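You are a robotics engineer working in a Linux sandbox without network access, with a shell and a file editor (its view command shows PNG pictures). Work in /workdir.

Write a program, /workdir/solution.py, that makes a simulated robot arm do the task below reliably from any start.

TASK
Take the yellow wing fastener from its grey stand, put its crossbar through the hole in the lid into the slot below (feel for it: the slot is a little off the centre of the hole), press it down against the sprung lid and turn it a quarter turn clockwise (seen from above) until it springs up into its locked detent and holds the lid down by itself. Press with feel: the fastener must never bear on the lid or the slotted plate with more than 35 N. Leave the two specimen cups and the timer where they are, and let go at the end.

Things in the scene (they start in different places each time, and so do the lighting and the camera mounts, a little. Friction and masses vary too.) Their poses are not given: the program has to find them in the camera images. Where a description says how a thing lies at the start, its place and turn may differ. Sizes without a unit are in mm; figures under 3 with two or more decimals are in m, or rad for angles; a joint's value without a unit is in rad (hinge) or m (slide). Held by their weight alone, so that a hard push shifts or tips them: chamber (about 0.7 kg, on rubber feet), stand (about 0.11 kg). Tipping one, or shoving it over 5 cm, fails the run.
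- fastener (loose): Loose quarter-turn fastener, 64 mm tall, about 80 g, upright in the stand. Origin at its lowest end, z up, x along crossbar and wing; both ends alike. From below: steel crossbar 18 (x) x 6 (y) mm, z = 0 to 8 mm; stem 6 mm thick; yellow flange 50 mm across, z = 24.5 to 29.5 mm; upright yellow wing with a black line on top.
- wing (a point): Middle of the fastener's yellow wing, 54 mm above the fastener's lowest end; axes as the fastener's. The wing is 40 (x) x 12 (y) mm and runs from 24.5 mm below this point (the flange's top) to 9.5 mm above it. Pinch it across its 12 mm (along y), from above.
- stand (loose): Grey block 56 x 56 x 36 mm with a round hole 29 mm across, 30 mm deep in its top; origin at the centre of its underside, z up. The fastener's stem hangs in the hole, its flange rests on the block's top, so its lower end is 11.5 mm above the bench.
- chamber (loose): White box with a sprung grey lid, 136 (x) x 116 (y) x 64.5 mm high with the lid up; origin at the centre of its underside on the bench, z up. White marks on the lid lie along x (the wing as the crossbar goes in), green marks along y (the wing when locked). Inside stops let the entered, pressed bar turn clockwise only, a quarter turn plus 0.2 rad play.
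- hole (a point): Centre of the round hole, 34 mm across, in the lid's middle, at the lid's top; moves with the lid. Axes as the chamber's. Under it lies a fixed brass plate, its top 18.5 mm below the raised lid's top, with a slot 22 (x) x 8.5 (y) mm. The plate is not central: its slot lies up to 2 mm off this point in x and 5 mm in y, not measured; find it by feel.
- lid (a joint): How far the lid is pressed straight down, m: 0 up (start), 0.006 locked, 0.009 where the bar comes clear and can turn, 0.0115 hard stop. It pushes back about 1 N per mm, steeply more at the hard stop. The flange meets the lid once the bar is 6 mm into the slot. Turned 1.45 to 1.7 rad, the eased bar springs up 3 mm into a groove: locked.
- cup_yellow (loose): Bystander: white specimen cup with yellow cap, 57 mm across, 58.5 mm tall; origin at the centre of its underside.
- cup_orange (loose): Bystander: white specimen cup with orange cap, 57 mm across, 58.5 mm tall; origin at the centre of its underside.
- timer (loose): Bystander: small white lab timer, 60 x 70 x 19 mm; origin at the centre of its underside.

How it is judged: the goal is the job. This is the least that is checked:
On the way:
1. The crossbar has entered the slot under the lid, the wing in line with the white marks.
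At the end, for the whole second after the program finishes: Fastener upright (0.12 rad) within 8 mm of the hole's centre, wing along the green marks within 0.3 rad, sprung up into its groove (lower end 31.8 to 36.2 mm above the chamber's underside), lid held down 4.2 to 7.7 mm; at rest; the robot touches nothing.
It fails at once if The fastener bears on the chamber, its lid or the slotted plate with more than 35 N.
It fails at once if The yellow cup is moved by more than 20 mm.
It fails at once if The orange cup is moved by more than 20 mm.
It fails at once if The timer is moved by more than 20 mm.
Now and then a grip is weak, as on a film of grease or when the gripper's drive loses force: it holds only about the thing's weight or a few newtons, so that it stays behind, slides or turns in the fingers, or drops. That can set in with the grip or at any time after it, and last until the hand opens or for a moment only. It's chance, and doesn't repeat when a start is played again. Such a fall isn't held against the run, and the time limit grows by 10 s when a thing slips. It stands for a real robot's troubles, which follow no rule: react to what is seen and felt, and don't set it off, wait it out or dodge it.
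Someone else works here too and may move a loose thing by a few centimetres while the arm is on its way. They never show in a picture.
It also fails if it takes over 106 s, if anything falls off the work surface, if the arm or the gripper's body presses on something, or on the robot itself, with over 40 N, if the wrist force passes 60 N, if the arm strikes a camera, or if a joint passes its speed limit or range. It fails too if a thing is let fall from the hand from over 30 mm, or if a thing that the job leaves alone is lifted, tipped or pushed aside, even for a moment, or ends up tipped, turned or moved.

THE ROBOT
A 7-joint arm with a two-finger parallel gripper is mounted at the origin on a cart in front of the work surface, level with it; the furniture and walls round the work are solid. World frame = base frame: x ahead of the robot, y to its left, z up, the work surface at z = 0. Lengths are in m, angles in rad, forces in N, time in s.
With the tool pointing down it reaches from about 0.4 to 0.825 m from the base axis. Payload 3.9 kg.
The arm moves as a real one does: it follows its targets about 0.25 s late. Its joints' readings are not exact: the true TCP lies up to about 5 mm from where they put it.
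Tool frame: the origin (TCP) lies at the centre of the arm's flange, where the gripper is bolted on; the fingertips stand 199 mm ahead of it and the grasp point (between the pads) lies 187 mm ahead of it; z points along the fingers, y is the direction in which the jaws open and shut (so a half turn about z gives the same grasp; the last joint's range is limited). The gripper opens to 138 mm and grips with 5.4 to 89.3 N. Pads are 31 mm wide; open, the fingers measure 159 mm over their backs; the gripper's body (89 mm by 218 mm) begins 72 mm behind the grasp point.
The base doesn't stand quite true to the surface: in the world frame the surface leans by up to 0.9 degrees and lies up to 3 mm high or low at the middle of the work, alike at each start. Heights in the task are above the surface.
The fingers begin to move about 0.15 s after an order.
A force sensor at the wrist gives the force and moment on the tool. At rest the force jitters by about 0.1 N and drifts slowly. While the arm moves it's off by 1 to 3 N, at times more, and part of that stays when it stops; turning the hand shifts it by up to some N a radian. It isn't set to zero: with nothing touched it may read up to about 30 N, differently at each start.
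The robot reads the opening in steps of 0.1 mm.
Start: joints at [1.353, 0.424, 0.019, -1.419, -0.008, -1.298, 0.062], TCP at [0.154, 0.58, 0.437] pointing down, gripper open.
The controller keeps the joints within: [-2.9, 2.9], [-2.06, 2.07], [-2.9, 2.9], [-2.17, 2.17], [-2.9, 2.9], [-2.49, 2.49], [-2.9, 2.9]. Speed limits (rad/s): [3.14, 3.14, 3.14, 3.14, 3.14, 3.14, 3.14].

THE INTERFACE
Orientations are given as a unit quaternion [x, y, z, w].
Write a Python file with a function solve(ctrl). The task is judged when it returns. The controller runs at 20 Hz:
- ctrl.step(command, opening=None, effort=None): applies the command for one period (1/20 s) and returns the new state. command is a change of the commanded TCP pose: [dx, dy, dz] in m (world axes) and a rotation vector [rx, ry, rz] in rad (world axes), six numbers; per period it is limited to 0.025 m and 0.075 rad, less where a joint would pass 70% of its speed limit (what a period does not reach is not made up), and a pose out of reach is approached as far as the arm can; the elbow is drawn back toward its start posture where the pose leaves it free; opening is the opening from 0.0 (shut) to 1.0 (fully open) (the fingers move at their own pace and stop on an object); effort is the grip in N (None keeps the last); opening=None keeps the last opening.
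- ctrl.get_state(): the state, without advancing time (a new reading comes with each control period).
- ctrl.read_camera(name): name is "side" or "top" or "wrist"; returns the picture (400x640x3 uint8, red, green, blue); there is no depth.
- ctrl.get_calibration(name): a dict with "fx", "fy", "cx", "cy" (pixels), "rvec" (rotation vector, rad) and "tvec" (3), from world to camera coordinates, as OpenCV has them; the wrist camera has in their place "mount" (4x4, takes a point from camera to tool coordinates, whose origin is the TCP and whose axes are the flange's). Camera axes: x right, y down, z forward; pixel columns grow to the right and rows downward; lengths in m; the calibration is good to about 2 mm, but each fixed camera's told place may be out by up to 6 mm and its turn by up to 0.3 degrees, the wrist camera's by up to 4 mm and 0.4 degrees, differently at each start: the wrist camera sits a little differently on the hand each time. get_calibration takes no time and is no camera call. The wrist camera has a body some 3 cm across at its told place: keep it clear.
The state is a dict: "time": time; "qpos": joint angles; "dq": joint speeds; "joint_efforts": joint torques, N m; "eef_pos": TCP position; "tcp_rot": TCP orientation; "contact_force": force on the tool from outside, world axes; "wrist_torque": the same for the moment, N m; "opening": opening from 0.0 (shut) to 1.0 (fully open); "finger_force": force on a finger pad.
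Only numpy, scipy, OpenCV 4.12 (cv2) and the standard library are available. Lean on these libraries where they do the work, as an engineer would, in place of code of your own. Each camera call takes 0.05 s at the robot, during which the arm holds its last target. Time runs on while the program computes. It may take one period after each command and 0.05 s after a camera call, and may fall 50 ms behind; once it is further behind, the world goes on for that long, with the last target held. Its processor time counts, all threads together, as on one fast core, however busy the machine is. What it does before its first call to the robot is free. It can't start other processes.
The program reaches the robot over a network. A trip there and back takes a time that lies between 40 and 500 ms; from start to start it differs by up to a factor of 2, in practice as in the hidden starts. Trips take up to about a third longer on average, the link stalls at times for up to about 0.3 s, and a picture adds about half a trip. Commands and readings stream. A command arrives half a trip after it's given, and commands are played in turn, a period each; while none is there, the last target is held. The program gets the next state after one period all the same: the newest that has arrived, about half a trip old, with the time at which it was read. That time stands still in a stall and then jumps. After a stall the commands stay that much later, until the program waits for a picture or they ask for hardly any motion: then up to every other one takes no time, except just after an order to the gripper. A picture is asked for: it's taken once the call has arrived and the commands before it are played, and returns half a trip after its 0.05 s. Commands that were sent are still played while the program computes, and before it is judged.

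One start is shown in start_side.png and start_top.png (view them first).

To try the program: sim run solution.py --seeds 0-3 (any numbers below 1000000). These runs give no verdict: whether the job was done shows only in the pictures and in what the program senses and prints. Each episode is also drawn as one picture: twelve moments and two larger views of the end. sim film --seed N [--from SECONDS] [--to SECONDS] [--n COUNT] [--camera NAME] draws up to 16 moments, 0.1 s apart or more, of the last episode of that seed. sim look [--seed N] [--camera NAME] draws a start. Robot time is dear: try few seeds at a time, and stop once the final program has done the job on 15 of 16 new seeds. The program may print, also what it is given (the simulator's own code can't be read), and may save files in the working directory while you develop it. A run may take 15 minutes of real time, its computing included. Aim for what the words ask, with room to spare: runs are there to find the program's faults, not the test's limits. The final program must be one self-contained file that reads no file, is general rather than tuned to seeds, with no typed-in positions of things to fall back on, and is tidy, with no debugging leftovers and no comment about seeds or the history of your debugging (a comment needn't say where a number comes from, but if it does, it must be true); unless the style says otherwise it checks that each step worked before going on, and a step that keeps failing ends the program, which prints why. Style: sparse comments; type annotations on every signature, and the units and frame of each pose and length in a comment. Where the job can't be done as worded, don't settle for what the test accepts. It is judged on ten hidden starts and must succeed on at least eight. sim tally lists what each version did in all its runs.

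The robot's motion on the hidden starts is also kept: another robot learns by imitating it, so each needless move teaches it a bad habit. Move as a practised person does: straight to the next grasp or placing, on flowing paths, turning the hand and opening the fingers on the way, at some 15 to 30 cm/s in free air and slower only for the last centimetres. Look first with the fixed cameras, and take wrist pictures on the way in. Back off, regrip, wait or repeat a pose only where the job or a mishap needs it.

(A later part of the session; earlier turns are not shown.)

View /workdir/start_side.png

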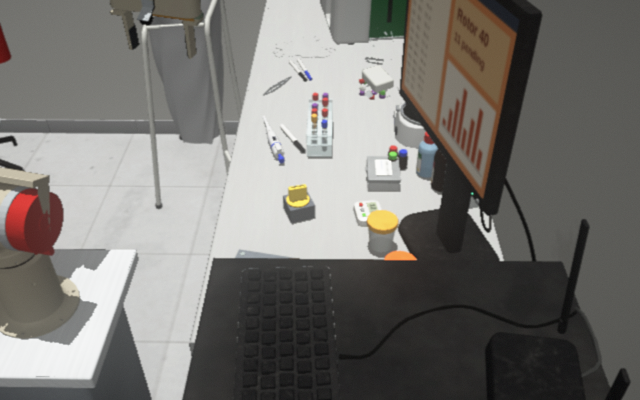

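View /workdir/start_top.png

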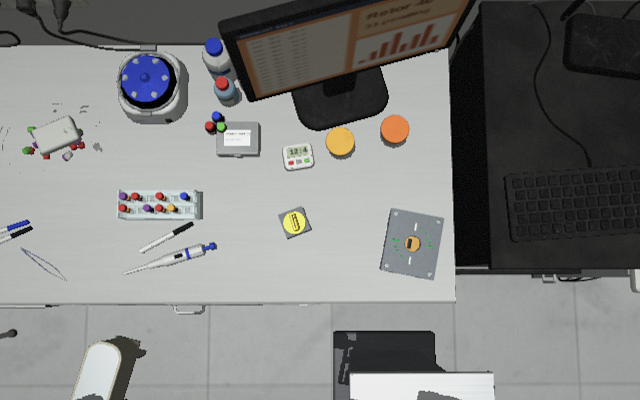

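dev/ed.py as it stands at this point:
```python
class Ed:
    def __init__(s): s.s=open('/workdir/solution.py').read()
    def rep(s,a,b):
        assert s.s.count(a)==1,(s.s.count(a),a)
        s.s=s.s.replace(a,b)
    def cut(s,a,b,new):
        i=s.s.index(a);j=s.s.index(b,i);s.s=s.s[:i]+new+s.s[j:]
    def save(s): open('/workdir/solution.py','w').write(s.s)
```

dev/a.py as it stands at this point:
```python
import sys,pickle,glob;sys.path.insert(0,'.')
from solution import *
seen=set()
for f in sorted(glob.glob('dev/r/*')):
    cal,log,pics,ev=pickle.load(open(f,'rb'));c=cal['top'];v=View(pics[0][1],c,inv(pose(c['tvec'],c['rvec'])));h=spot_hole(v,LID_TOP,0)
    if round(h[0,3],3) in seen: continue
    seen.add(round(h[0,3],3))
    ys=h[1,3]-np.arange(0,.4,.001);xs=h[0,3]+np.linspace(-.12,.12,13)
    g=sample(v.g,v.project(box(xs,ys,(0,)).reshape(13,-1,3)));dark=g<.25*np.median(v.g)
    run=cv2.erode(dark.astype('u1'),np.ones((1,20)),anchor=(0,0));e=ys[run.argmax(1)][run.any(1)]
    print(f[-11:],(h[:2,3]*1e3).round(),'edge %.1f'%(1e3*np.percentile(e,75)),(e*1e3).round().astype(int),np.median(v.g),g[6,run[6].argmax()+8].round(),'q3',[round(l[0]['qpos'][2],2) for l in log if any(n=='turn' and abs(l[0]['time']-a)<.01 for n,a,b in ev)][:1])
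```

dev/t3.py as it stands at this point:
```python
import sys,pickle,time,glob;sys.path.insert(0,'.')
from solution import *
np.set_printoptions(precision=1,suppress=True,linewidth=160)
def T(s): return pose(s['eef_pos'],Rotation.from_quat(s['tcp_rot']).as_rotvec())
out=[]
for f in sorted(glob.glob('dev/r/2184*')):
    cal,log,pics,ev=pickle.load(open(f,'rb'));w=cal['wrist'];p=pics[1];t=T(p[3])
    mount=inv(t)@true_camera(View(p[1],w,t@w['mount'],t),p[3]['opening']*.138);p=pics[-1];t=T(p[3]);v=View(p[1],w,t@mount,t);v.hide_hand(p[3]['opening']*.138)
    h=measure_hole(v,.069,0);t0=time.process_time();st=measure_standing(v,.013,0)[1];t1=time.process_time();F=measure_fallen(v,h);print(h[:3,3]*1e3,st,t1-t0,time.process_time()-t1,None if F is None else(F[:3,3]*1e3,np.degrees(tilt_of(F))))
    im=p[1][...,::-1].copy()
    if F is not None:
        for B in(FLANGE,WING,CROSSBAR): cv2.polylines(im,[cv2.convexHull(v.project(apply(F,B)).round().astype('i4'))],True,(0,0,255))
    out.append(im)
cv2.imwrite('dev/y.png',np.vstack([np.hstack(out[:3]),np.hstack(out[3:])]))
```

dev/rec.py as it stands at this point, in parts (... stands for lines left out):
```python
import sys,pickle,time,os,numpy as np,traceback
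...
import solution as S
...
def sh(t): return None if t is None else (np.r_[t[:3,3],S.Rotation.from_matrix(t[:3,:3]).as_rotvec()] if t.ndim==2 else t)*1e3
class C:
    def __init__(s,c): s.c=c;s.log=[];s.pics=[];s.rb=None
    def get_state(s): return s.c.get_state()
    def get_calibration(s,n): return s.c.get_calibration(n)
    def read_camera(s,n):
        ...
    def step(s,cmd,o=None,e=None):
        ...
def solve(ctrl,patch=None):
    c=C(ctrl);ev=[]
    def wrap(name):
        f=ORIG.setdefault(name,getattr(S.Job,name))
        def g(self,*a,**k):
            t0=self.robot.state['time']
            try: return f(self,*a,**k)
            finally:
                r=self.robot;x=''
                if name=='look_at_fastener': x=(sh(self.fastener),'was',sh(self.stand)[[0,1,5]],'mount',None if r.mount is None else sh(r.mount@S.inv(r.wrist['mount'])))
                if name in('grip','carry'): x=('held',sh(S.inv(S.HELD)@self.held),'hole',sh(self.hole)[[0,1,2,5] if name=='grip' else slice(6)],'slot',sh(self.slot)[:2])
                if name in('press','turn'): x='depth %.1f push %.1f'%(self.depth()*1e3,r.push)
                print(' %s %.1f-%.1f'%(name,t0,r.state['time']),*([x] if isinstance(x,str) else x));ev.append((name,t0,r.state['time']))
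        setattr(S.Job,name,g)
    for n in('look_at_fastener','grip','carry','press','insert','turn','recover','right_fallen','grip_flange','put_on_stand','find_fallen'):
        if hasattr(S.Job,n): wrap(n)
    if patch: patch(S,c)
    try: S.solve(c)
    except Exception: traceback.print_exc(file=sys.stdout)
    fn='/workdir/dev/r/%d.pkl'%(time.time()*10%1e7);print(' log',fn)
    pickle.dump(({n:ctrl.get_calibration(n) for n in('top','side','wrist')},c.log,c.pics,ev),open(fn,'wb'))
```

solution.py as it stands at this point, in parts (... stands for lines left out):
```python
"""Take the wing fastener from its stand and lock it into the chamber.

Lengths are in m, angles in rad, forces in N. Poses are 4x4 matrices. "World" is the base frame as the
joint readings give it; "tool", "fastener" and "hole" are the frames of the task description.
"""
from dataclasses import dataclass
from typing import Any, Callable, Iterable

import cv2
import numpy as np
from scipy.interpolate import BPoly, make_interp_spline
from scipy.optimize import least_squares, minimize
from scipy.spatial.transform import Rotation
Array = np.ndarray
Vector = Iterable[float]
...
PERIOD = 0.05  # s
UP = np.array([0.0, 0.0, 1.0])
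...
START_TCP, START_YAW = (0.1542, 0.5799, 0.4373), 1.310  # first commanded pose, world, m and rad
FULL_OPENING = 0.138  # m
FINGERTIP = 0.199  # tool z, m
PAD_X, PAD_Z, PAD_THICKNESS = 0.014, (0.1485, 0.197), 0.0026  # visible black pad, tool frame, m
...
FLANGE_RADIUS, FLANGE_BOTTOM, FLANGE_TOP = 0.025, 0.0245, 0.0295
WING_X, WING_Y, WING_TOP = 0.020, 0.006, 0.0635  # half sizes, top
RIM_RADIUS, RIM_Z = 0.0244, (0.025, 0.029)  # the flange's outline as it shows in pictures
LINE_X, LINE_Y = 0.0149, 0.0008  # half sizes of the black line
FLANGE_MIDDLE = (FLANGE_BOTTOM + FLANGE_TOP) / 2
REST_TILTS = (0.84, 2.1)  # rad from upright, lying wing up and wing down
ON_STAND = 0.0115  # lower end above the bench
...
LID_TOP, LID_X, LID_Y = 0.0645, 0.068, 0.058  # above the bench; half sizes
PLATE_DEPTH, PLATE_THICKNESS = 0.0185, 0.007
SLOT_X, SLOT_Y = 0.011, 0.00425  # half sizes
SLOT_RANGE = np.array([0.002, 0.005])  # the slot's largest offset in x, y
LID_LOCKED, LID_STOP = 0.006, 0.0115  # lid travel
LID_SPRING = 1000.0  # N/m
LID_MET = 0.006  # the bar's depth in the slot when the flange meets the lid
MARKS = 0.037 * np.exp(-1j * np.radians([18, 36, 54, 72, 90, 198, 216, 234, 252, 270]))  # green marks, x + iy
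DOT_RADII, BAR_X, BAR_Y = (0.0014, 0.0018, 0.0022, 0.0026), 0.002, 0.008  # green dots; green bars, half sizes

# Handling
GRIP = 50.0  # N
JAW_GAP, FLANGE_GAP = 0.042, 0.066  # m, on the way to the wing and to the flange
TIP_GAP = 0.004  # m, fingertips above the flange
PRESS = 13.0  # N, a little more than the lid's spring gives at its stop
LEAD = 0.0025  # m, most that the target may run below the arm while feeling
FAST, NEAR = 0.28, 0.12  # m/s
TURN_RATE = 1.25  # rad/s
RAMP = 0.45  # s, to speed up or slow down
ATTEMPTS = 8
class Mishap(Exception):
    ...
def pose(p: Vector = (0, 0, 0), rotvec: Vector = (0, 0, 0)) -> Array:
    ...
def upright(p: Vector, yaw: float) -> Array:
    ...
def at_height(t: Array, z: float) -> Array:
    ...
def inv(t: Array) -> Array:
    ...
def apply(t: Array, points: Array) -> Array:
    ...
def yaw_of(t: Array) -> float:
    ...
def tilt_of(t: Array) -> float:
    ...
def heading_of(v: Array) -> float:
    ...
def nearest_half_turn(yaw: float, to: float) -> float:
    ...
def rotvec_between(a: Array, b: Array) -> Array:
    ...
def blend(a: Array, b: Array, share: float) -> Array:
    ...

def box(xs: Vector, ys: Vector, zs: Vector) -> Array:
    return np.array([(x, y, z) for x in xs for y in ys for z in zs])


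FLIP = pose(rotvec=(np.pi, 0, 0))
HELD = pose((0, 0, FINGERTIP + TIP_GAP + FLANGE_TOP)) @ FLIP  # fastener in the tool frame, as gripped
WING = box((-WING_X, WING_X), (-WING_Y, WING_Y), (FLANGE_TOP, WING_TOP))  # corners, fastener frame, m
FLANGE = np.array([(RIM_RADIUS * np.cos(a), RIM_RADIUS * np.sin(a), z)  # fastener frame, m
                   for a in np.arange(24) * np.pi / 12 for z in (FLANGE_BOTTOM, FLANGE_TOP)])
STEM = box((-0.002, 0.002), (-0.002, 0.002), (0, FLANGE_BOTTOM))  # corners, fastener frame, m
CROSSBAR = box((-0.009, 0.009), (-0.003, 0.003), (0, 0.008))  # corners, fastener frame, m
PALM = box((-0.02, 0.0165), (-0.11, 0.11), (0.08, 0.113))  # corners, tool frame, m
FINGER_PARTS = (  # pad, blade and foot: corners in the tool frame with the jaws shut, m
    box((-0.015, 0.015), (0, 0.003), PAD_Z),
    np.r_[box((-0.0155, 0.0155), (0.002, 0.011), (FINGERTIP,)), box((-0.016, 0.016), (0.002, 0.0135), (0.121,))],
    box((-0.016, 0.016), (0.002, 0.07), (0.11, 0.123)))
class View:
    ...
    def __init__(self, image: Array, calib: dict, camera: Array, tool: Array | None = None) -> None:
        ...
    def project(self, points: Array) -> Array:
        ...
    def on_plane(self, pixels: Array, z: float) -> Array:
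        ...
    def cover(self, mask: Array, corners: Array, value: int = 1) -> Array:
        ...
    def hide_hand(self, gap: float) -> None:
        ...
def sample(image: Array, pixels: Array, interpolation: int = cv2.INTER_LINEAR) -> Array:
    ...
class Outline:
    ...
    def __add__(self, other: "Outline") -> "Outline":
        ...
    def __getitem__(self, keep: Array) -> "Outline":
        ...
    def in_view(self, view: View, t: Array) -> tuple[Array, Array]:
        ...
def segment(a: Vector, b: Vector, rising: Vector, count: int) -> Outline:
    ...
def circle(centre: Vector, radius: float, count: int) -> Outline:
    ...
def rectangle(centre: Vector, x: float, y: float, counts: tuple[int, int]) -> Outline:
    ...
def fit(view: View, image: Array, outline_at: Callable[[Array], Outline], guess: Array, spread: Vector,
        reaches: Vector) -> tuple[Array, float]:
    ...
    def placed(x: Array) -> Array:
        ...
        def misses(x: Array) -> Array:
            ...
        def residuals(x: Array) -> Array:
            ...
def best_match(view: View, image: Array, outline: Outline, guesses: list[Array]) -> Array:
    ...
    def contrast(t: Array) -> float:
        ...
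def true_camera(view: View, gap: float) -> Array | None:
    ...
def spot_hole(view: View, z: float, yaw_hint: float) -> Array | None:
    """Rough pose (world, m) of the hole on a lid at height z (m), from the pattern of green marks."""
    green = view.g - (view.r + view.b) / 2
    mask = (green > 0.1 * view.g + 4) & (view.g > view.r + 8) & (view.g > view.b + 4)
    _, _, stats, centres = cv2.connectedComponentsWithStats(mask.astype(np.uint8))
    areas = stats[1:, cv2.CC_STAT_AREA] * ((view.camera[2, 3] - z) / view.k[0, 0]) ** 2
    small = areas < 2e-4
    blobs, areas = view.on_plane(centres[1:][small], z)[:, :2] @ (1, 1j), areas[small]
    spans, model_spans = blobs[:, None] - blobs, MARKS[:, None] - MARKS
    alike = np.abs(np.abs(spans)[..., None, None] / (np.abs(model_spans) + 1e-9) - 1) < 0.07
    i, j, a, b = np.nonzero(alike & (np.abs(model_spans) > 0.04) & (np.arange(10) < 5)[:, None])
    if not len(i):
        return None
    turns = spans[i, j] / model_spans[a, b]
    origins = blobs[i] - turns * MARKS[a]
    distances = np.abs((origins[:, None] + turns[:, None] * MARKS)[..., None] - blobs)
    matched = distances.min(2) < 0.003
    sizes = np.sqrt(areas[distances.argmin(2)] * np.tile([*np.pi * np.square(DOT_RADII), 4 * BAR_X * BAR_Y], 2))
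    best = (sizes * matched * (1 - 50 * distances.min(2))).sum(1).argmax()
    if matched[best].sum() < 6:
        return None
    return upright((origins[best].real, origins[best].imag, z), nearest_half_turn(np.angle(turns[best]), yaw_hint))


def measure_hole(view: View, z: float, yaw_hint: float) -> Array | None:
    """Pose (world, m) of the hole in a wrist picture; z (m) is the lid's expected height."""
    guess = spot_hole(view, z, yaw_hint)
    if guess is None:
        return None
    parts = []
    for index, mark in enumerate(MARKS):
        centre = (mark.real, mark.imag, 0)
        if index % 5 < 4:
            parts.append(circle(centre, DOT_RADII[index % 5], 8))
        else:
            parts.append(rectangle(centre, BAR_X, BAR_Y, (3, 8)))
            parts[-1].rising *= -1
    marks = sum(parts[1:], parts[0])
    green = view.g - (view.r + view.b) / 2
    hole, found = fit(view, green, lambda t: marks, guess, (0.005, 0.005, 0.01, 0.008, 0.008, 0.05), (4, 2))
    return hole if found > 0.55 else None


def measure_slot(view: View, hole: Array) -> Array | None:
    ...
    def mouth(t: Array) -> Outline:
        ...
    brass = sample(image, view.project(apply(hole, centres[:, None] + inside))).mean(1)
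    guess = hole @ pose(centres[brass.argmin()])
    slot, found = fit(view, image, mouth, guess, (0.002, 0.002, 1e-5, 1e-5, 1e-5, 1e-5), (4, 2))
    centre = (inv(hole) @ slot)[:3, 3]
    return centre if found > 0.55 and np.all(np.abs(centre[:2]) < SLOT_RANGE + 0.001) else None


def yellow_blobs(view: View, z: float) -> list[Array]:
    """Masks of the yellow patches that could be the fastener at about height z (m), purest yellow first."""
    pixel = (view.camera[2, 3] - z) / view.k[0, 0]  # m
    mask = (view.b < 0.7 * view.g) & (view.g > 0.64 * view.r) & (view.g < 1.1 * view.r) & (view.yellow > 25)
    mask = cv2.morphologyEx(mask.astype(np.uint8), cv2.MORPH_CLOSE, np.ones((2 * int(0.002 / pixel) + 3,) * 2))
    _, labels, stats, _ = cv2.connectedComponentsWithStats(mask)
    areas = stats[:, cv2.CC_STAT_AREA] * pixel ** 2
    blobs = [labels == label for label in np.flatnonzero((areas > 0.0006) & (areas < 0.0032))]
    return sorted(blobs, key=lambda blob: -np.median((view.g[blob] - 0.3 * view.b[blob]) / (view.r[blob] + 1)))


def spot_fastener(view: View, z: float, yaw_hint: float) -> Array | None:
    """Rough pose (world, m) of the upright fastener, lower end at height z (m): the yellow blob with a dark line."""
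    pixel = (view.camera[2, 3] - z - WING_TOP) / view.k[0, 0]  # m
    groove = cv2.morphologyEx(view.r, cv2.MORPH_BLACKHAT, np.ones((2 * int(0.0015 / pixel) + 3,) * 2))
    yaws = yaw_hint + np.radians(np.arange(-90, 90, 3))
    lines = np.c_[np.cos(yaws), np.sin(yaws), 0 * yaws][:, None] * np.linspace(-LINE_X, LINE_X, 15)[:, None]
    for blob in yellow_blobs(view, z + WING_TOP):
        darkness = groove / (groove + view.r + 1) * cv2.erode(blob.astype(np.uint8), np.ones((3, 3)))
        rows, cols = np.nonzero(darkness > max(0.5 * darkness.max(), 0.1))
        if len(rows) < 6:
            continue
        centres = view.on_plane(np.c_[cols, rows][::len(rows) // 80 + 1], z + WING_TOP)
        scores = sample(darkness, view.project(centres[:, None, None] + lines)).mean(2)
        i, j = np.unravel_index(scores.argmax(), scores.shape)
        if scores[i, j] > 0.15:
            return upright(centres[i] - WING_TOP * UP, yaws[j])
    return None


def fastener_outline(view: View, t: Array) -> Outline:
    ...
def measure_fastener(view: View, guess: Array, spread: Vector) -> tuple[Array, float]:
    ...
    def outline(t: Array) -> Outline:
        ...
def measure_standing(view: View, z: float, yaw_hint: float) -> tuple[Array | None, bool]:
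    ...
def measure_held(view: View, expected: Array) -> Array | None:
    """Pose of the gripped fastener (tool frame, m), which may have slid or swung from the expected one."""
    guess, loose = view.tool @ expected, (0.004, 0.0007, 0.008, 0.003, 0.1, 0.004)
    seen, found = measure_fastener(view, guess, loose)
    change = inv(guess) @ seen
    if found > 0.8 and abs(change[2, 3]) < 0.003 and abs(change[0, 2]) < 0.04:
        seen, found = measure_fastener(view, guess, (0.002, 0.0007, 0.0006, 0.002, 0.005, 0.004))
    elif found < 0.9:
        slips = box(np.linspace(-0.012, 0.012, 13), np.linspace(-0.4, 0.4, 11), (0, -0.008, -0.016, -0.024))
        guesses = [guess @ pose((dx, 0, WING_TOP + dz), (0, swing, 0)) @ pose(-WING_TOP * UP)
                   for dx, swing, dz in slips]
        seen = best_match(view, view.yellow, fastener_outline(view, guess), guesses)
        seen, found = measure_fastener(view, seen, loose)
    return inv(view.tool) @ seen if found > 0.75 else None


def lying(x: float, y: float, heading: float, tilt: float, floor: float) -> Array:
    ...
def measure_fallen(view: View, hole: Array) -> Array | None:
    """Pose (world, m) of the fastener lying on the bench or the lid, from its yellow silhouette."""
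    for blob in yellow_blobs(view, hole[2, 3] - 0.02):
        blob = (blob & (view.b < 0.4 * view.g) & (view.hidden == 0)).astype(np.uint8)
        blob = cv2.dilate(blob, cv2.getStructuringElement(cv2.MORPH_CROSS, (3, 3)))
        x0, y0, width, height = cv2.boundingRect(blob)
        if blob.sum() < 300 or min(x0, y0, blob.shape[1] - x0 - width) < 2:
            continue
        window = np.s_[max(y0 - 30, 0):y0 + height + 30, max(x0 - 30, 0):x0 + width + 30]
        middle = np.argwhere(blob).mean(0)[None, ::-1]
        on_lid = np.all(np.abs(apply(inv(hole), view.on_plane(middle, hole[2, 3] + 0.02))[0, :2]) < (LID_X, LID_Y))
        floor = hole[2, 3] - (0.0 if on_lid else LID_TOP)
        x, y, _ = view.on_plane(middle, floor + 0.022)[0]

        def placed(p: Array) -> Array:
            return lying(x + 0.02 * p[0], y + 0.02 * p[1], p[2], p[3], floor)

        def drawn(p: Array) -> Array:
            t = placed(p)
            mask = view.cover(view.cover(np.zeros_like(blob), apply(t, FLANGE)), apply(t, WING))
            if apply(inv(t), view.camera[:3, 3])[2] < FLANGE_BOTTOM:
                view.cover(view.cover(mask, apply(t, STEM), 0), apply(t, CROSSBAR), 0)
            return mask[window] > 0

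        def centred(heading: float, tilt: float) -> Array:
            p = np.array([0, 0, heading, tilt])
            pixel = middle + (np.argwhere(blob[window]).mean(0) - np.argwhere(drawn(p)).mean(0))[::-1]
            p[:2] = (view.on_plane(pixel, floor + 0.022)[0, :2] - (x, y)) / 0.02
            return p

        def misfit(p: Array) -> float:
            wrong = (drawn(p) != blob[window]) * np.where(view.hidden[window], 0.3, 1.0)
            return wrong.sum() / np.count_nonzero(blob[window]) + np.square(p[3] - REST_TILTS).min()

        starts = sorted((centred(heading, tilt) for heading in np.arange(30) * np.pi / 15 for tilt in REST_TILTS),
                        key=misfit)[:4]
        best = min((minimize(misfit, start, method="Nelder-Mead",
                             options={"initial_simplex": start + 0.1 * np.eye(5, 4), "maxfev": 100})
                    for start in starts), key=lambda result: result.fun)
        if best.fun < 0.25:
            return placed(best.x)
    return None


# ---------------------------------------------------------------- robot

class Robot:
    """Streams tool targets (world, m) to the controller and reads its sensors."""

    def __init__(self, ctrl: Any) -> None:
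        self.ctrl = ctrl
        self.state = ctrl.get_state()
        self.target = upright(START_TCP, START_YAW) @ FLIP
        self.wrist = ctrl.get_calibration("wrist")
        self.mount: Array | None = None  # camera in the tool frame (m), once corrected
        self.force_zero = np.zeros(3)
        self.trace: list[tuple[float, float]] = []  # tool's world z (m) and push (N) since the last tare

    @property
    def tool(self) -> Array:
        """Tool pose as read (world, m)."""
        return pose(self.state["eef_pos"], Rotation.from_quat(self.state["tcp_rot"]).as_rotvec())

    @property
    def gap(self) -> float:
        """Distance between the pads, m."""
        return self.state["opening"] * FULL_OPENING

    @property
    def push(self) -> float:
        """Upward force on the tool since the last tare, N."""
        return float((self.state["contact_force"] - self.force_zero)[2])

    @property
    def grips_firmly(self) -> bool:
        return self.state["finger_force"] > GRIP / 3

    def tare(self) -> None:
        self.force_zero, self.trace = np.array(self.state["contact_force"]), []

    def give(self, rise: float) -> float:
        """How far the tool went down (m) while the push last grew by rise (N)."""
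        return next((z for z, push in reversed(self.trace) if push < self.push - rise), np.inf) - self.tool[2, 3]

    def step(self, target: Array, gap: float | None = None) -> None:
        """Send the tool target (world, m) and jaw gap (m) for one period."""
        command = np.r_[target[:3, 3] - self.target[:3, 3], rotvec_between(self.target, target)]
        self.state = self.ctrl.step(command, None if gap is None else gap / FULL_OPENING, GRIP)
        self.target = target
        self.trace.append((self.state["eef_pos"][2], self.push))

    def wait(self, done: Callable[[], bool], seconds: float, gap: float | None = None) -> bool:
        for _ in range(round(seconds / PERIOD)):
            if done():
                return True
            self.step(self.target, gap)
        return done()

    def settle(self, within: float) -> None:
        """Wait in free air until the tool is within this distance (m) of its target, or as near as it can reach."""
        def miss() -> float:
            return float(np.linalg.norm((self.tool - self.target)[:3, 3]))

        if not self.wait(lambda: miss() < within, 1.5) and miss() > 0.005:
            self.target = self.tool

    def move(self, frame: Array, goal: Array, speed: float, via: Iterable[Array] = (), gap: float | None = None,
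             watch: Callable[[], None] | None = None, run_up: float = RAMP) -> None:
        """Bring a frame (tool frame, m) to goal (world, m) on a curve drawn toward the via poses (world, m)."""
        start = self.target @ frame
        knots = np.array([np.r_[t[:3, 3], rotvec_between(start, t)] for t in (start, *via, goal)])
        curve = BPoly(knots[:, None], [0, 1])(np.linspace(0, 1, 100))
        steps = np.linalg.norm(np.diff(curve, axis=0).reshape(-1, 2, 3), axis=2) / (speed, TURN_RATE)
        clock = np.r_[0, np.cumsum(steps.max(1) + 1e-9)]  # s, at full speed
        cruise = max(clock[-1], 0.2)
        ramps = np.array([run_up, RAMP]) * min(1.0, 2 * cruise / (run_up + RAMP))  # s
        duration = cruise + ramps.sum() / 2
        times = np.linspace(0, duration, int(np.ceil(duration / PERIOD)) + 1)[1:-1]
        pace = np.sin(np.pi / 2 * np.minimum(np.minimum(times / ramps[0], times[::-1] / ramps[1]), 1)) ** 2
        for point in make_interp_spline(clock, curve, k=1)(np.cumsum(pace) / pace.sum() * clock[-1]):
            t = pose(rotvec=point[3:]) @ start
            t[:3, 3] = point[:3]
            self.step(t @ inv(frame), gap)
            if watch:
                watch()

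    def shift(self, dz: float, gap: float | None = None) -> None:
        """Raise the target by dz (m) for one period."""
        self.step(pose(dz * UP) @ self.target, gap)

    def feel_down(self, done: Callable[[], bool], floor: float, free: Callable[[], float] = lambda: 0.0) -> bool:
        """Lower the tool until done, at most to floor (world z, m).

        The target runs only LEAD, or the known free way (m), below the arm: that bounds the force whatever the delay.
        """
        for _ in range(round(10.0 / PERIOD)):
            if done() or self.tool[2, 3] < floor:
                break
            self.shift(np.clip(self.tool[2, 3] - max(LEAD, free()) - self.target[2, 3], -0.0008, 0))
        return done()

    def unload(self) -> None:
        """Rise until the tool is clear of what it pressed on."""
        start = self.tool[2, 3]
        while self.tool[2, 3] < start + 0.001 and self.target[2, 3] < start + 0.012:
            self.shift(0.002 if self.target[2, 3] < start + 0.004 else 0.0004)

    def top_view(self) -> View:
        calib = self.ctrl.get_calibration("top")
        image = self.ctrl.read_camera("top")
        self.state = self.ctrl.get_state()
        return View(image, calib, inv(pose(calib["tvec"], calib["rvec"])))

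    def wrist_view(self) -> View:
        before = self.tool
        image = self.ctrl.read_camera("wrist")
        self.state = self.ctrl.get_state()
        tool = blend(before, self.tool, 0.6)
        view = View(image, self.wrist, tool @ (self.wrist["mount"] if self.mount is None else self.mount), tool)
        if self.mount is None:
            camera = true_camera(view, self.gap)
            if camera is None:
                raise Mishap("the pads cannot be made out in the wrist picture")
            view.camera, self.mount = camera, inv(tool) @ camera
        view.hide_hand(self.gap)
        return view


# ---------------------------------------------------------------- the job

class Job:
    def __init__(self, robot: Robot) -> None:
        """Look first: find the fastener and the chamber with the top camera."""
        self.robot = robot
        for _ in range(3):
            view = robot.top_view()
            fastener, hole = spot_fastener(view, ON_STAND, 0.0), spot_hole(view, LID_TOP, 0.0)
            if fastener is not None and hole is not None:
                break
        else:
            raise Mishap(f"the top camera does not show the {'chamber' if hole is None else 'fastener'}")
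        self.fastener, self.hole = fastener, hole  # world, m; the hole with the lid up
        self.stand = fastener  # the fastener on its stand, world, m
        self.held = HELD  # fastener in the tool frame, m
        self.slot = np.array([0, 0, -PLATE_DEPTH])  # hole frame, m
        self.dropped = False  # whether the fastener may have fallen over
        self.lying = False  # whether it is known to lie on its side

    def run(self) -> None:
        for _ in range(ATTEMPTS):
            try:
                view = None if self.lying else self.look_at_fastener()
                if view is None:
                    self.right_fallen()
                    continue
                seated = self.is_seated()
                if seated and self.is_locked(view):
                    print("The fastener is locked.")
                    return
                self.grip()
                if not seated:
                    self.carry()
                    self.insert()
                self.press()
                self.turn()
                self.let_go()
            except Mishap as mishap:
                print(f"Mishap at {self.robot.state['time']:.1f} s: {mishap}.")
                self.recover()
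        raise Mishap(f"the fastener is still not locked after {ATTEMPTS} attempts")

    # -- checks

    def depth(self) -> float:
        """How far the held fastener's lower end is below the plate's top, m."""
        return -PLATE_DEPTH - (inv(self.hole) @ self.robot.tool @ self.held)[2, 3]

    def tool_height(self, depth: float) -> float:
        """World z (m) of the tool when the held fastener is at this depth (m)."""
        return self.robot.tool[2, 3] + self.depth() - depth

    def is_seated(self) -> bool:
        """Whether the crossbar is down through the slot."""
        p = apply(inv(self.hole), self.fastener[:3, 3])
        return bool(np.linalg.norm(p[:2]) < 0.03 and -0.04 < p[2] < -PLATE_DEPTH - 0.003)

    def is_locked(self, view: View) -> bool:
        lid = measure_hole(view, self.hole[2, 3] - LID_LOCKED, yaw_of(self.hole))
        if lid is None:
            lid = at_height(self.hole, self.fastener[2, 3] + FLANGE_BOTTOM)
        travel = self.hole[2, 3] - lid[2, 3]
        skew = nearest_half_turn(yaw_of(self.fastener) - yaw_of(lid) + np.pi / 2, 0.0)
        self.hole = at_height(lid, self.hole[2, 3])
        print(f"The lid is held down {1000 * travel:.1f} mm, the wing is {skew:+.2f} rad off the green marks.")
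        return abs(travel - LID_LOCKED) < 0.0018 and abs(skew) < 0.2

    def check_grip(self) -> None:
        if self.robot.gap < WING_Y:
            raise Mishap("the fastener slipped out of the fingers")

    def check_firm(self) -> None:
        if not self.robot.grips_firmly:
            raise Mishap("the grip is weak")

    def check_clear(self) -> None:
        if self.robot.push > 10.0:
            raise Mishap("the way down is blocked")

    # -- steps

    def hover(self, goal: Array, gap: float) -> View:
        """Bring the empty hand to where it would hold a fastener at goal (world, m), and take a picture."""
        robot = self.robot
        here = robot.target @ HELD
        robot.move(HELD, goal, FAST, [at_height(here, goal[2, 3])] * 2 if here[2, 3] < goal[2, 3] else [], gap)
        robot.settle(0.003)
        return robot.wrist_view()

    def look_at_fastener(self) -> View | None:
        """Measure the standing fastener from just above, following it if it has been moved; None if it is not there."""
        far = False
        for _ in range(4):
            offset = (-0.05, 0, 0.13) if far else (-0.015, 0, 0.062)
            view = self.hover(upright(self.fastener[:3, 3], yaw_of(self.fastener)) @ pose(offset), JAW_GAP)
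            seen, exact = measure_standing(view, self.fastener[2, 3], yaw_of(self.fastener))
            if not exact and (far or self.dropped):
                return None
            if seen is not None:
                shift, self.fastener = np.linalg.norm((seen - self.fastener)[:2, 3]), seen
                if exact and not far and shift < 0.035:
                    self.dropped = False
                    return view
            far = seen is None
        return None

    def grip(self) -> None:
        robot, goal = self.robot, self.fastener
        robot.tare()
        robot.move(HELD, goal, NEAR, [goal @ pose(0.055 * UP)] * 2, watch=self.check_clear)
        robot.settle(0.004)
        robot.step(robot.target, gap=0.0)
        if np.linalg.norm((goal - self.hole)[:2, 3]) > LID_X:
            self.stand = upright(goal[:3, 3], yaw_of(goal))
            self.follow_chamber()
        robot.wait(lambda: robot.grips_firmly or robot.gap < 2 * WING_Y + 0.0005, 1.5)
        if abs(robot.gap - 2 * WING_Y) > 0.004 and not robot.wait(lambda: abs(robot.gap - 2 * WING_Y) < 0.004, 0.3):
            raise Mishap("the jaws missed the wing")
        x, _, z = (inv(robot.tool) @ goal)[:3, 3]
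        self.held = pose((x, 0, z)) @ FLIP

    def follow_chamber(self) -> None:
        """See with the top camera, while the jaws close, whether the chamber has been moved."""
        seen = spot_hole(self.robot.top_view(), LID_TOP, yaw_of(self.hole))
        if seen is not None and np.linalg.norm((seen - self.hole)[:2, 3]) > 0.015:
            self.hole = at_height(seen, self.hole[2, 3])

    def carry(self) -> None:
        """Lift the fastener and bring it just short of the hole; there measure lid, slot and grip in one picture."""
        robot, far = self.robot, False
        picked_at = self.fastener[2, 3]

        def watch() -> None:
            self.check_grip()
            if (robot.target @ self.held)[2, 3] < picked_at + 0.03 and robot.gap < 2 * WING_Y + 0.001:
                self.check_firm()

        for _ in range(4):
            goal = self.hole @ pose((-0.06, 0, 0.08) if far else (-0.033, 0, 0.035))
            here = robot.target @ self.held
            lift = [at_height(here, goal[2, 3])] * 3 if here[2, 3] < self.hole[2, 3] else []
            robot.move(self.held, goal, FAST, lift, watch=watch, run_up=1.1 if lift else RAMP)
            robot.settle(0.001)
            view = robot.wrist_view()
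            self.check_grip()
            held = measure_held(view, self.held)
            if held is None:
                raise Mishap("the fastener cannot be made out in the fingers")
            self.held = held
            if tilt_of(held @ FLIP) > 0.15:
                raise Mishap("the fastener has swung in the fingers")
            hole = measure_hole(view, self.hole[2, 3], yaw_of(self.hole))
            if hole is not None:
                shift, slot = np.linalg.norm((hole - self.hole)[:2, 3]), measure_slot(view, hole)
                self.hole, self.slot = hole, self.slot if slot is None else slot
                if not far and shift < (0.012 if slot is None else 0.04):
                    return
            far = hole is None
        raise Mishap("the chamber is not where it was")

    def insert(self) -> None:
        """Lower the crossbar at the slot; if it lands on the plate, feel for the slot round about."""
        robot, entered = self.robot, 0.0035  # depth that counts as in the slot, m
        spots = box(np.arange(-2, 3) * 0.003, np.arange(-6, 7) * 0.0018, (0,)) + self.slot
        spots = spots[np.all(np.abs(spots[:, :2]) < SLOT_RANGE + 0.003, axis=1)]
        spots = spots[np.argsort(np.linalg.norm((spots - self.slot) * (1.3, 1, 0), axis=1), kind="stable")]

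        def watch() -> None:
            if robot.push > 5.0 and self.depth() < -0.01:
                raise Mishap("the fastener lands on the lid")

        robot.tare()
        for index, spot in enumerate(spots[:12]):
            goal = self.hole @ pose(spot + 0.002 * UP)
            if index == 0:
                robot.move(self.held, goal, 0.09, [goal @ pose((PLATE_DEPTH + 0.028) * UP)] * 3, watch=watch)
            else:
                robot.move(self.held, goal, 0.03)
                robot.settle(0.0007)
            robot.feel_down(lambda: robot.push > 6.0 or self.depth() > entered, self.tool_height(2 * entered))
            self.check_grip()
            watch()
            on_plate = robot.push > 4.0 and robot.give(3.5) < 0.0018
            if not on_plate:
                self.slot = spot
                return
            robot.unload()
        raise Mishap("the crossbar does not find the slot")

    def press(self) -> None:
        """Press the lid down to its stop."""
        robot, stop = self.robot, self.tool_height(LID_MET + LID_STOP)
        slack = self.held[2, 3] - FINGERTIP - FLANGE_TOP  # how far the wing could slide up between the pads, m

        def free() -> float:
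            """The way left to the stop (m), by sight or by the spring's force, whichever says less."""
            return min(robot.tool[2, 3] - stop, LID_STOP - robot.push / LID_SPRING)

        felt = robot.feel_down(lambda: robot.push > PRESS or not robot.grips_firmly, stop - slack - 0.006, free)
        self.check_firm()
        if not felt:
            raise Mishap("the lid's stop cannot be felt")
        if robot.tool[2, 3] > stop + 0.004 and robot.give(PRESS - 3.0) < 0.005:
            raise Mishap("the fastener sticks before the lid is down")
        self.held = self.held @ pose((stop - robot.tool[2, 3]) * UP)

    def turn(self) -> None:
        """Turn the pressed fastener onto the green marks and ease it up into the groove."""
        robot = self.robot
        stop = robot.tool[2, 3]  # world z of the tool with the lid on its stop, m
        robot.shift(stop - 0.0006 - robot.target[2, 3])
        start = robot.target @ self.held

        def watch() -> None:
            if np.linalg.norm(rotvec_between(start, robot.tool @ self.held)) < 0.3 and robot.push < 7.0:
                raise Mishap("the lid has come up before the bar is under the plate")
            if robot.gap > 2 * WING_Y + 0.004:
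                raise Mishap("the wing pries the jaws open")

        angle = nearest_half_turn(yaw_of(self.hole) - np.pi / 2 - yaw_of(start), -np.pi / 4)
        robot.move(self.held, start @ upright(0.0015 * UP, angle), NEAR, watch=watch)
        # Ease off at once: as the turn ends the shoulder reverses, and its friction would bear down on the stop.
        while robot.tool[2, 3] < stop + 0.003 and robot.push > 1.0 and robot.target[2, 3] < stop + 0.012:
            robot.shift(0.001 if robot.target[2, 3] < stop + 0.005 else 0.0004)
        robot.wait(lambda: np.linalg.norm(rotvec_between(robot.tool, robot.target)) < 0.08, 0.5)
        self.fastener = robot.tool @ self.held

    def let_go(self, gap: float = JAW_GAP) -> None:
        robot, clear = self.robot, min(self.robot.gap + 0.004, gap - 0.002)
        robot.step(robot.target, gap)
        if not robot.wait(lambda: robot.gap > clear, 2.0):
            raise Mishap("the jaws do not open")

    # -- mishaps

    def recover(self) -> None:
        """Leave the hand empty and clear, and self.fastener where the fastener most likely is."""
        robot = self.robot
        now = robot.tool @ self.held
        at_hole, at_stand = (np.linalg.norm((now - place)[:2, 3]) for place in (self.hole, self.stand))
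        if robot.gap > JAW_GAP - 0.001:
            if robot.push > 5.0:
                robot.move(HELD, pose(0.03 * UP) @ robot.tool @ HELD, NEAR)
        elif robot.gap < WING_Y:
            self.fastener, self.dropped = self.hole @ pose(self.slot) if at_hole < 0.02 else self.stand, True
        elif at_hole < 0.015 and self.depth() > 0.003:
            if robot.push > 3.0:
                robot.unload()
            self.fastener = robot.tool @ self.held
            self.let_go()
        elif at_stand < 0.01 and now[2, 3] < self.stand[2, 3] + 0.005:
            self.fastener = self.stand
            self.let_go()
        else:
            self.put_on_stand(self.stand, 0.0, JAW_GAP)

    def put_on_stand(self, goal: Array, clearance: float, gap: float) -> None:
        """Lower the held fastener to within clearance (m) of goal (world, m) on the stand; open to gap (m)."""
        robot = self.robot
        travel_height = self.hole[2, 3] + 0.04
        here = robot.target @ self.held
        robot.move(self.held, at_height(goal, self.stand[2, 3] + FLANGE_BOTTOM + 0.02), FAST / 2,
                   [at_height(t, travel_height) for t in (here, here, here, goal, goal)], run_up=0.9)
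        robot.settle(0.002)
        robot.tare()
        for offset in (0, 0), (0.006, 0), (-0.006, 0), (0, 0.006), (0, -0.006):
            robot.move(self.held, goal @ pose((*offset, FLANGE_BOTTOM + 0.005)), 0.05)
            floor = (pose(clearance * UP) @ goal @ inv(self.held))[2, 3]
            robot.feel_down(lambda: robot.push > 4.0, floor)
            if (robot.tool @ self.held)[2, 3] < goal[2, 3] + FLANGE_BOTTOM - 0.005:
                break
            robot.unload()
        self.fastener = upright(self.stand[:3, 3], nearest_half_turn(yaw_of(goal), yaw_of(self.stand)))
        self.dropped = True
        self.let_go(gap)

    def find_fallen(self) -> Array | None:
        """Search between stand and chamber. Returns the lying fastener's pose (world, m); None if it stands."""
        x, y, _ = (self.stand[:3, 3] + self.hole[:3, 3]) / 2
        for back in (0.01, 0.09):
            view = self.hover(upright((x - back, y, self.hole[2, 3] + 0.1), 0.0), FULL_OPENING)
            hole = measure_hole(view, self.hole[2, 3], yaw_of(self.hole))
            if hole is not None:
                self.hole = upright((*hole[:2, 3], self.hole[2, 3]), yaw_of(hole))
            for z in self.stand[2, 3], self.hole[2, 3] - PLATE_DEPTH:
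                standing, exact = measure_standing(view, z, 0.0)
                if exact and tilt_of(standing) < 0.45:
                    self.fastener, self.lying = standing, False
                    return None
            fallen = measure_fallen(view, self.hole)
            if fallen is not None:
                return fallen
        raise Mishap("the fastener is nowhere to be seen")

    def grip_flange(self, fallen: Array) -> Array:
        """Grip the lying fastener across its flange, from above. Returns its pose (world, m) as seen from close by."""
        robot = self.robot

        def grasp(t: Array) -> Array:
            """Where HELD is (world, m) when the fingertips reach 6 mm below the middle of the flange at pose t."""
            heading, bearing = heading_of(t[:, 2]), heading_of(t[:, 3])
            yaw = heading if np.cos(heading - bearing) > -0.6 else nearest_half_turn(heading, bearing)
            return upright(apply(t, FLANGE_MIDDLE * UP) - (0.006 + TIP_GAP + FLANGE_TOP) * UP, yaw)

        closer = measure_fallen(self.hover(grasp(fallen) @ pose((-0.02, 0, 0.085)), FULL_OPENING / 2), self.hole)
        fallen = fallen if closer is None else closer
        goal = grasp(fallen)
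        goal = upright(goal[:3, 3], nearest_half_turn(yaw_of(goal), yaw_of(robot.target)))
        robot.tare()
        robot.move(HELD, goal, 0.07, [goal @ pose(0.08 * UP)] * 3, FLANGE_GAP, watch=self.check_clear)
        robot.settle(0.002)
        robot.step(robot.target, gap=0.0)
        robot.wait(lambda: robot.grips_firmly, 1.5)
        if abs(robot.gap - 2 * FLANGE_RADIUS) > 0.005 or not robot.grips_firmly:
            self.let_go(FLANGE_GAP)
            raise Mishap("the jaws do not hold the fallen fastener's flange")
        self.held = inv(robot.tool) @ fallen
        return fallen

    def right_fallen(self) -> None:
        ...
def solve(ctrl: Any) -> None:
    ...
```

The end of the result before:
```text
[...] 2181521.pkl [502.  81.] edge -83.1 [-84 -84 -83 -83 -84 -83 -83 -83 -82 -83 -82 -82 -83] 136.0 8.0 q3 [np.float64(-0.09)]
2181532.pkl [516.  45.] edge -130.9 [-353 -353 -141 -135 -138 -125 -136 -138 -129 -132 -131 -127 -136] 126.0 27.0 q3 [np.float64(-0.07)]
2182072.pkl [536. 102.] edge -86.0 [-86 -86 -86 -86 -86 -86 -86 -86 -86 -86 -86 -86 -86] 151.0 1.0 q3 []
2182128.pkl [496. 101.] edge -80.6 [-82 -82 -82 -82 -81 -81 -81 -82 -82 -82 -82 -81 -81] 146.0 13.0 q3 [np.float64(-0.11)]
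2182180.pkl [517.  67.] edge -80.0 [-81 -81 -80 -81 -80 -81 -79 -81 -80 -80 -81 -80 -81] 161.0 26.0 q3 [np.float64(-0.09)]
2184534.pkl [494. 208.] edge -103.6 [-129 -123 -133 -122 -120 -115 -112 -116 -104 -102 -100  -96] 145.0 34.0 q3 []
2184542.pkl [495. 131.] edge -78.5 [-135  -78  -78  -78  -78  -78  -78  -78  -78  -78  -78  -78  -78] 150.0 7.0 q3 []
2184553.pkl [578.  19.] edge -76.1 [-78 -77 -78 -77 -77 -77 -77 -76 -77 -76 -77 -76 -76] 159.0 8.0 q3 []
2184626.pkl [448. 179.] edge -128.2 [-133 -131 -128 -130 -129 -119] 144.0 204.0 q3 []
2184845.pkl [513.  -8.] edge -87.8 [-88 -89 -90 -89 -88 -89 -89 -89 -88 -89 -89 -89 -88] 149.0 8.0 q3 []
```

```bash
cd /workdir; cat > dev/e8.py <<'E'
from ed import Ed
e=Ed()
e.rep("from typing import Any, Callable, Iterable","from typing import Any, Callable, Iterable, Iterator")
e.rep("JAW_GAP, FLANGE_GAP = 0.042, 0.066  # m, on the way to the wing and to the flange","PLAY = 0.03  # m, by which the jaws open wider than the wing\nFLANGE_GAP = 0.066  # m, jaw gap for the flange\nROOM = 0.103  # m, from hole to bench end, for the hand's long side to clear the tall desk there")
e.rep("WING = box(",'''SET_BACK = pose((-0.01, 0, 0)) @ HELD  # the same, gripped off centre to keep the hand away from the desk
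ENDWISE = SET_BACK @ upright((0, 0, 0), -np.pi / 2)  # the same, gripped by the wing's ends
WING = box(''')
e.rep("if matched[best].sum() < 6:","if matched[best].sum() < 5:")
e.rep("def measure_hole",'''def spot_bench_end(view: View, hole: Array) -> float:
    """World y (m) at which the light bench ends and the dark desk begins, to the right of the hole (world pose, m)."""
    xs, ys = hole[0, 3] + np.linspace(0, 0.3, 21), hole[1, 3] - np.arange(0.04, 0.4, 0.001)
    brightness = np.median(sample(view.g, view.project(box(xs, ys, (0,)).reshape(len(xs), -1, 3))), axis=0)
    return float(ys[3 + (brightness[:-6] - brightness[6:]).argmax()])


def measure_hole''')
e.cut("def yellow_blobs","    mask = cv2.morphologyEx(mask.astype",'''def yellow_blobs(view: View, z: float, paleness: float, largest: float) -> list[Array]:
    """Masks of the yellow patches at about height z (m) with an area of at most largest (m^2), purest yellow first."""
    pixel = (view.camera[2, 3] - z) / view.k[0, 0]  # m
    mask = (view.b < paleness * view.g) & (view.g > 0.64 * view.r) & (view.g < 1.1 * view.r) & (view.yellow > 25)
''')
e.rep("(areas < 0.0032))]","(areas < largest))]")
e.rep("yellow_blobs(view, z + WING_TOP):","yellow_blobs(view, z + WING_TOP, 0.7, 0.0032):")
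e.cut("    guess, loose = view.tool","    return inv(view.tool) @ seen if",'''    guess = view.tool @ expected
    endwise = abs(expected[1, 0]) > 0.7
    axes = [1, 0, 2, 4, 3, 5] if endwise else list(range(6))  # from the tool's axes to the fastener's
    twist = 0.03 if endwise else 0.004
    loose = np.array([0.004, 0.0007, 0.008, 0.003, 0.1, twist])[axes]
    seen, found = measure_fastener(view, guess, loose)
    change = inv(guess) @ seen
    if found > 0.8 and abs(change[2, 3]) < 0.003 and tilt_of(change) < 0.04:
        seen, found = measure_fastener(view, guess, np.array([0.002, 0.0007, 0.0006, 0.002, 0.005, twist])[axes])
    elif found < 0.9:
        slips = box(np.linspace(-0.012, 0.012, 13), np.linspace(-0.4, 0.4, 11), (0, -0.008, -0.016, -0.024))
        shifts = [np.array([dx, 0, WING_TOP + dz, 0, swing, 0])[axes] for dx, swing, dz in slips]
        guesses = [guess @ pose(shift[:3], shift[3:]) @ pose(-WING_TOP * UP) for shift in shifts]
        seen = best_match(view, view.yellow, fastener_outline(view, guess), guesses)
        seen, found = measure_fastener(view, seen, loose)
''')
e.rep('''    for blob in yellow_blobs(view, hole[2, 3] - 0.02):
        blob = (blob & (view.b < 0.4 * view.g) & (view.hidden == 0)).astype(np.uint8)
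''','''    lid = view.cover(np.zeros_like(view.hidden), apply(hole, box((-LID_X, LID_X), (-LID_Y, LID_Y), (0,))))
    for blob in yellow_blobs(view, hole[2, 3], 0.35, 0.0032):
        blob = (blob & (view.hidden == 0)).astype(np.uint8)
''')
e.rep('''        on_lid = np.all(np.abs(apply(inv(hole), view.on_plane(middle, hole[2, 3] + 0.02))[0, :2]) < (LID_X, LID_Y))
''','''        on_lid = lid[blob > 0].mean() > 0.4
        hidden = (view.hidden if on_lid else view.hidden | lid)[window] > blob[window]
''')
e.rep("np.where(view.hidden[window], 0.3, 1.0)","np.where(hidden, 0.1, 1.0)")
e.rep("        if best.fun < 0.25:","        if best.fun < 0.2:")
e.cut("    def move(self","        start = self.target @ frame",'''    def path(self, frame: Array, goal: Array, speed: float, via: Iterable[Array] = (), run_up: float = RAMP,
             turn_rate: float = TURN_RATE) -> Iterator[Array]:
        """Tool targets that bring a frame (tool frame, m) to goal on a curve drawn toward the via poses (world, m)."""
''')
e.rep("/ (speed, TURN_RATE)","/ (speed, turn_rate)")
e.rep('''            self.step(t @ inv(frame), gap)
''','''            yield t @ inv(frame)

    def move(self, frame: Array, goal: Array, speed: float, via: Iterable[Array] = (), gap: float | None = None,
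             watch: Callable[[], None] | None = None, run_up: float = RAMP) -> None:
        """Follow a path (see there) with the jaws at gap (m), calling watch after each period."""
        for target in self.path(frame, goal, speed, via, run_up):
            self.step(target, gap)
''')
e.rep("        self.held = HELD  # fastener in the tool frame, m\n","        self.bench_end = spot_bench_end(view, hole)  # world y, m\n        self.grasp = HELD  # fastener in the tool frame as it is meant to be held, m\n        self.held = HELD  # and as it is held\n")
e.rep("    def is_seated(self)",'''    def width(self) -> float:
        """The wing's size between the jaws, m."""
        return 2 * (WING_X if self.grasp is ENDWISE else WING_Y)

    def is_cramped(self) -> bool:
        return self.hole[1, 3] - self.bench_end < ROOM

    def is_seated(self)''')
e.cut("    def hover(self","    def follow_chamber",'''    def hover(self, frame: Array, goal: Array, gap: float) -> View:
        """Bring a frame of the empty hand (tool frame, m) to goal (world, m), jaws at least gap (m) apart, and look."""
        robot = self.robot
        here = robot.target @ frame
        if here[2, 3] < goal[2, 3] - 0.02:
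            robot.move(frame, goal, FAST, [at_height(here, goal[2, 3])] * 3, max(gap, robot.gap_target))
        else:
            robot.move(frame, goal, FAST, gap=gap)
        robot.settle(0.003)
        return robot.wrist_view()

    def choose_grasp(self) -> None:
        """Pinch the wing across, unless that would swing the hand's long side into the desk beside the chamber."""
        yaw = yaw_of(self.fastener)
        if not self.is_cramped():
            self.grasp = HELD
        elif self.is_seated() and abs(nearest_half_turn(yaw, 0.0)) > np.pi / 4 - 0.12:
            self.grasp, yaw = SET_BACK, nearest_half_turn(yaw, np.pi / 2)
        else:
            self.grasp, yaw = ENDWISE, nearest_half_turn(yaw, 0.0)
        self.fastener = self.fastener @ upright((0, 0, 0), yaw - yaw_of(self.fastener))

    def look_at_fastener(self) -> View | None:
        """Measure the standing fastener from just above, following it if it has been moved; None if it is not there."""
        far = False
        for _ in range(4):
            self.choose_grasp()
            back, height = (0.05, 0.13) if far else (0.015, 0.062) if self.grasp is HELD else (0.0, 0.075)
            goal = upright(self.fastener[:3, 3] + height * UP, yaw_of(self.fastener))
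            view = self.hover(pose((back, 0, 0)) @ self.grasp, goal, self.width() + PLAY)
            seen, exact = measure_standing(view, self.fastener[2, 3], yaw_of(self.fastener))
            if not exact and (far or self.dropped):
                return None
            if seen is not None:
                shift, self.fastener = np.linalg.norm((seen - self.fastener)[:2, 3]), seen
                if exact and not far and shift < 0.035:
                    self.dropped = False
                    return view
            far = seen is None
        return None

    def grip(self) -> None:
        robot, goal, width = self.robot, self.fastener, self.width()
        robot.tare()
        robot.move(self.grasp, goal, NEAR, [goal @ pose(0.055 * UP)] * 2, width + PLAY, self.check_clear)
        robot.settle(0.004)
        robot.step(robot.target, gap=0.0)
        if np.linalg.norm((goal - self.hole)[:2, 3]) > LID_X:
            self.stand = upright(goal[:3, 3], yaw_of(goal))
            self.follow_chamber()
        robot.wait(lambda: robot.grips_firmly or robot.gap < width + 0.0005, 1.5)
        x, _, z = (inv(robot.tool) @ goal)[:3, 3]
        self.held = self.grasp.copy()
        self.held[:3, 3] = x, 0, z
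        if not robot.wait(lambda: abs(robot.gap - width) < 0.004, 0.3):
            raise Mishap("the jaws missed the wing")

''')
e.rep("        self.force_zero = np.zeros(3)\n","        self.gap_target = FULL_OPENING  # m\n        self.force_zero = np.zeros(3)\n")
e.rep("        self.target = target\n","        self.target, self.gap_target = target, self.gap_target if gap is None else gap\n")
e.rep('''            if (robot.target @ self.held)[2, 3] < picked_at + 0.03 and robot.gap < 2 * WING_Y + 0.001:
                self.check_firm()

        for _ in range(4):
            goal = self.hole @ pose((-0.06, 0, 0.08) if far else (-0.033, 0, 0.035))
''','''            if (robot.target @ self.held)[2, 3] < picked_at + 0.03 and robot.gap < self.width() + 0.001:
                self.check_firm()

        for _ in range(4):
            check_room()
            back, height = (0.06, 0.08) if far else (0.033, 0.035 if self.grasp is HELD else 0.055)
            goal = self.hole @ pose(height * UP - back * self.grasp[0, :3])
''')
e.rep('''        def watch() -> None:
            self.check_grip()
''','''        def check_room() -> None:
            if self.is_cramped() and self.grasp is HELD:
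                raise Mishap("the chamber now stands too near the desk for this grip")

        def watch() -> None:
            self.check_grip()
''')
e.rep("            if tilt_of(held @ FLIP) > 0.15:","            if tilt_of(FLIP @ held) > 0.15:")
e.rep('''                shift, slot = np.linalg.norm((hole - self.hole)[:2, 3]), measure_slot(view, hole)
''','''                shift, slot = np.linalg.norm((hole - self.hole)[:2, 3]), measure_slot(view, hole)
                if shift < 0.015:  # not a move, but the top camera's error, which the bench end shares
                    self.bench_end += (hole - self.hole)[1, 3]
''')
e.rep('''                if not far and shift < (0.012 if slot is None else 0.04):
''','''                if not far and shift < (0.012 if slot is None else 0.04):
                    check_room()
''')
e.cut("        def watch() -> None:\n            if np.linalg.norm(rotvec_between(start","    # -- mishaps",'''        angle = nearest_half_turn(yaw_of(self.hole) - np.pi / 2 - yaw_of(start), -np.pi / 4)
        limit = np.pi / 4 - yaw_of(robot.target) if self.is_cramped() else -np.pi
        relief = 0.0  # m
        for target in robot.path(self.held, start @ upright(0.0015 * UP, max(angle, limit)), NEAR,
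                                 turn_rate=TURN_RATE if self.grasp is HELD else TURN_RATE / 2):
            relief = min(relief + np.clip(robot.push - 19.0, 0, 6) * 1e-4, 0.004)
            robot.step(pose(relief * UP) @ target)
            if np.linalg.norm(rotvec_between(start, robot.tool @ self.held)) < 0.3 and robot.push < 7.0:
                raise Mishap("the lid has come up before the bar is under the plate")
            if robot.gap > self.width() + 0.004:
                raise Mishap("the wing pries the jaws open")
        # Ease off at once: as the turn ends the shoulder reverses, and its friction would bear down on the stop.
        while robot.target[2, 3] < stop + 0.005:
            robot.shift(0.001)
        while angle >= limit and robot.push > 1.0 and robot.tool[2, 3] < stop + 0.003 > robot.target[2, 3] - 0.009:
            robot.shift(0.0004)
        robot.wait(lambda: np.linalg.norm(rotvec_between(robot.tool, robot.target)) < 0.06, 0.5)
        self.fastener = robot.tool @ self.held

    def let_go(self, gap: float) -> None:
        """Open the jaws to gap (m)."""
        robot, clear = self.robot, min(self.robot.gap + 0.004, gap - 0.002)
        robot.step(robot.target, gap)
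        if not robot.wait(lambda: robot.gap > clear, 2.0):
            raise Mishap("the jaws do not open")

''')
e.rep("        while angle >= limit and robot.push > 1.0 and robot.tool[2, 3] < stop + 0.003 > robot.target[2, 3] - 0.009:\n","        while angle >= limit and robot.target[2, 3] < stop + 0.012:\n            if robot.tool[2, 3] > stop + 0.003 or robot.push < 1.0:\n                break\n")
e.rep("                self.let_go()\n            except","                self.let_go(self.width() + PLAY)\n            except")
e.cut("        if robot.gap > JAW_GAP - 0.001:","    def put_on_stand",'''        gap = max(self.width() + PLAY, robot.gap + 0.015)
        if robot.gap_target > 0:
            if robot.push > 5.0:
                robot.move(HELD, at_height(robot.target @ HELD, self.hole[2, 3] + 0.01), NEAR)
        elif robot.gap < WING_Y:
            self.dropped, self.lying = True, min(at_hole, at_stand) > 0.05
            self.fastener = self.hole @ pose(self.slot) if at_hole < at_stand else self.stand
        elif at_hole < 0.015 and self.depth() > 0.003:
            if robot.push > 3.0:
                robot.unload()
            self.fastener = robot.tool @ self.held
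            self.let_go(gap)
        elif at_stand < 0.01 and now[2, 3] < self.stand[2, 3] + 0.005:
            self.fastener = self.stand
            self.let_go(gap)
        else:
            self.put_on_stand(self.stand, 0.0, gap)

''')
e.rep("self.hover(upright((x - back","self.hover(HELD, upright((x - back")
e.rep('''        closer = measure_fallen(self.hover(grasp(fallen) @ pose((-0.02, 0, 0.085)), FULL_OPENING / 2), self.hole)
''','''        view = self.hover(HELD, grasp(fallen) @ pose((-0.035, 0, 0.09)), FULL_OPENING / 2)
        closer = measure_fallen(view, self.hole)
''')
e.rep("robot.move(HELD, goal, 0.07, [goal @ pose(0.08 * UP)] * 3,","robot.move(HELD, goal, 0.06, [goal @ pose(0.09 * UP)] * 4,")
e.rep("self.hole = upright((*hole[:2, 3], self.hole[2, 3]), yaw_of(hole))","self.hole = upright(hole[:3, 3], yaw_of(hole))")
e.rep('''                return fallen
        raise Mishap("the fastener is nowhere''','''                self.lying = True
                return fallen
        raise Mishap("the fastener is nowhere''')
e.save()
E
python3 dev/e8.py; python3 - <<'E'
s=open('/workdir/dev/rec.py').read()
s=s.replace("    except Exception: traceback.print_exc(file=sys.stdout)","    except BaseException: traceback.print_exc(file=sys.stdout,limit=-3)")
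s=s.replace("    fn=","    fn=").replace("sh(S.inv(S.HELD)@self.held)","sh(S.inv(self.grasp)@self.held),'room %.0f'%(1e3*(self.hole[1,3]-self.bench_end))").replace("{n:ctrl.get_calibration(n) for n in('top','side','wrist')},c.log","cal,c.log").replace("    c=C(ctrl);ev=[]","    c=C(ctrl);ev=[];cal={n:ctrl.get_calibration(n) for n in('top','side','wrist')}")
open('/workdir/dev/rec.py','w').write(s)
E
cat > dev/a.py <<'E'
import sys,pickle,glob;sys.path.insert(0,'.')
from solution import *
o=[]
for f in sorted(glob.glob('dev/r/*')):
    cal,log,pics,ev=pickle.load(open(f,'rb'));c=cal['top'];v=View(pics[0][1],c,inv(pose(c['tvec'],c['rvec'])));h=spot_hole(v,LID_TOP,0);o.append(round(1e3*spot_bench_end(v,h)))
print(o,(inv(ENDWISE)[:3,:3]).round(), yaw_of(inv(ENDWISE)))
E
python3 dev/a.py; python3 dev/t3.py
```

```text
[-82, -87, -87, -79, -80, -81, -84, -84, -80, -78, -81, -80, -76, -74, -77, -78, -87, -78, -87] [[ 0.  1. -0.]
 [ 1. -0.  0.]
 [-0. -0. -1.]] 1.5707963267948966
[472.9 182.5  68.6] False 0.010448164000000038 0.3403508310000001 (array([453.1, 197.9, 105.8]), np.float64(120.30958815940919))
[495.1 130.1  69.7] False 0.19555929800000005 0.2574371150000001 (array([547.4, 233.8,  41.1]), np.float64(118.90355049052232))
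[579.6  17.4  69.6] False 0.22918311199999986 0.3709857350000001 (array([577.2, 224.6,   7.2]), np.float64(44.61588381085516))
[447.6 180.   68.6] False 0.015341497000000093 0.35245926699999997 (array([459.6, 291.6,  43.4]), np.float64(122.64836435155068))
[521.9  28.5  70.7] False 0.011049874999999876 0.2565768150000003 (array([486.6, 184.5,  42. ]), np.float64(118.73168184119203))
[535.9  -2.   69.4] False 0.014974186000000778 0.2581657039999996 (array([536.1, 244.1,  40.3]), np.float64(117.92618018464789))
```

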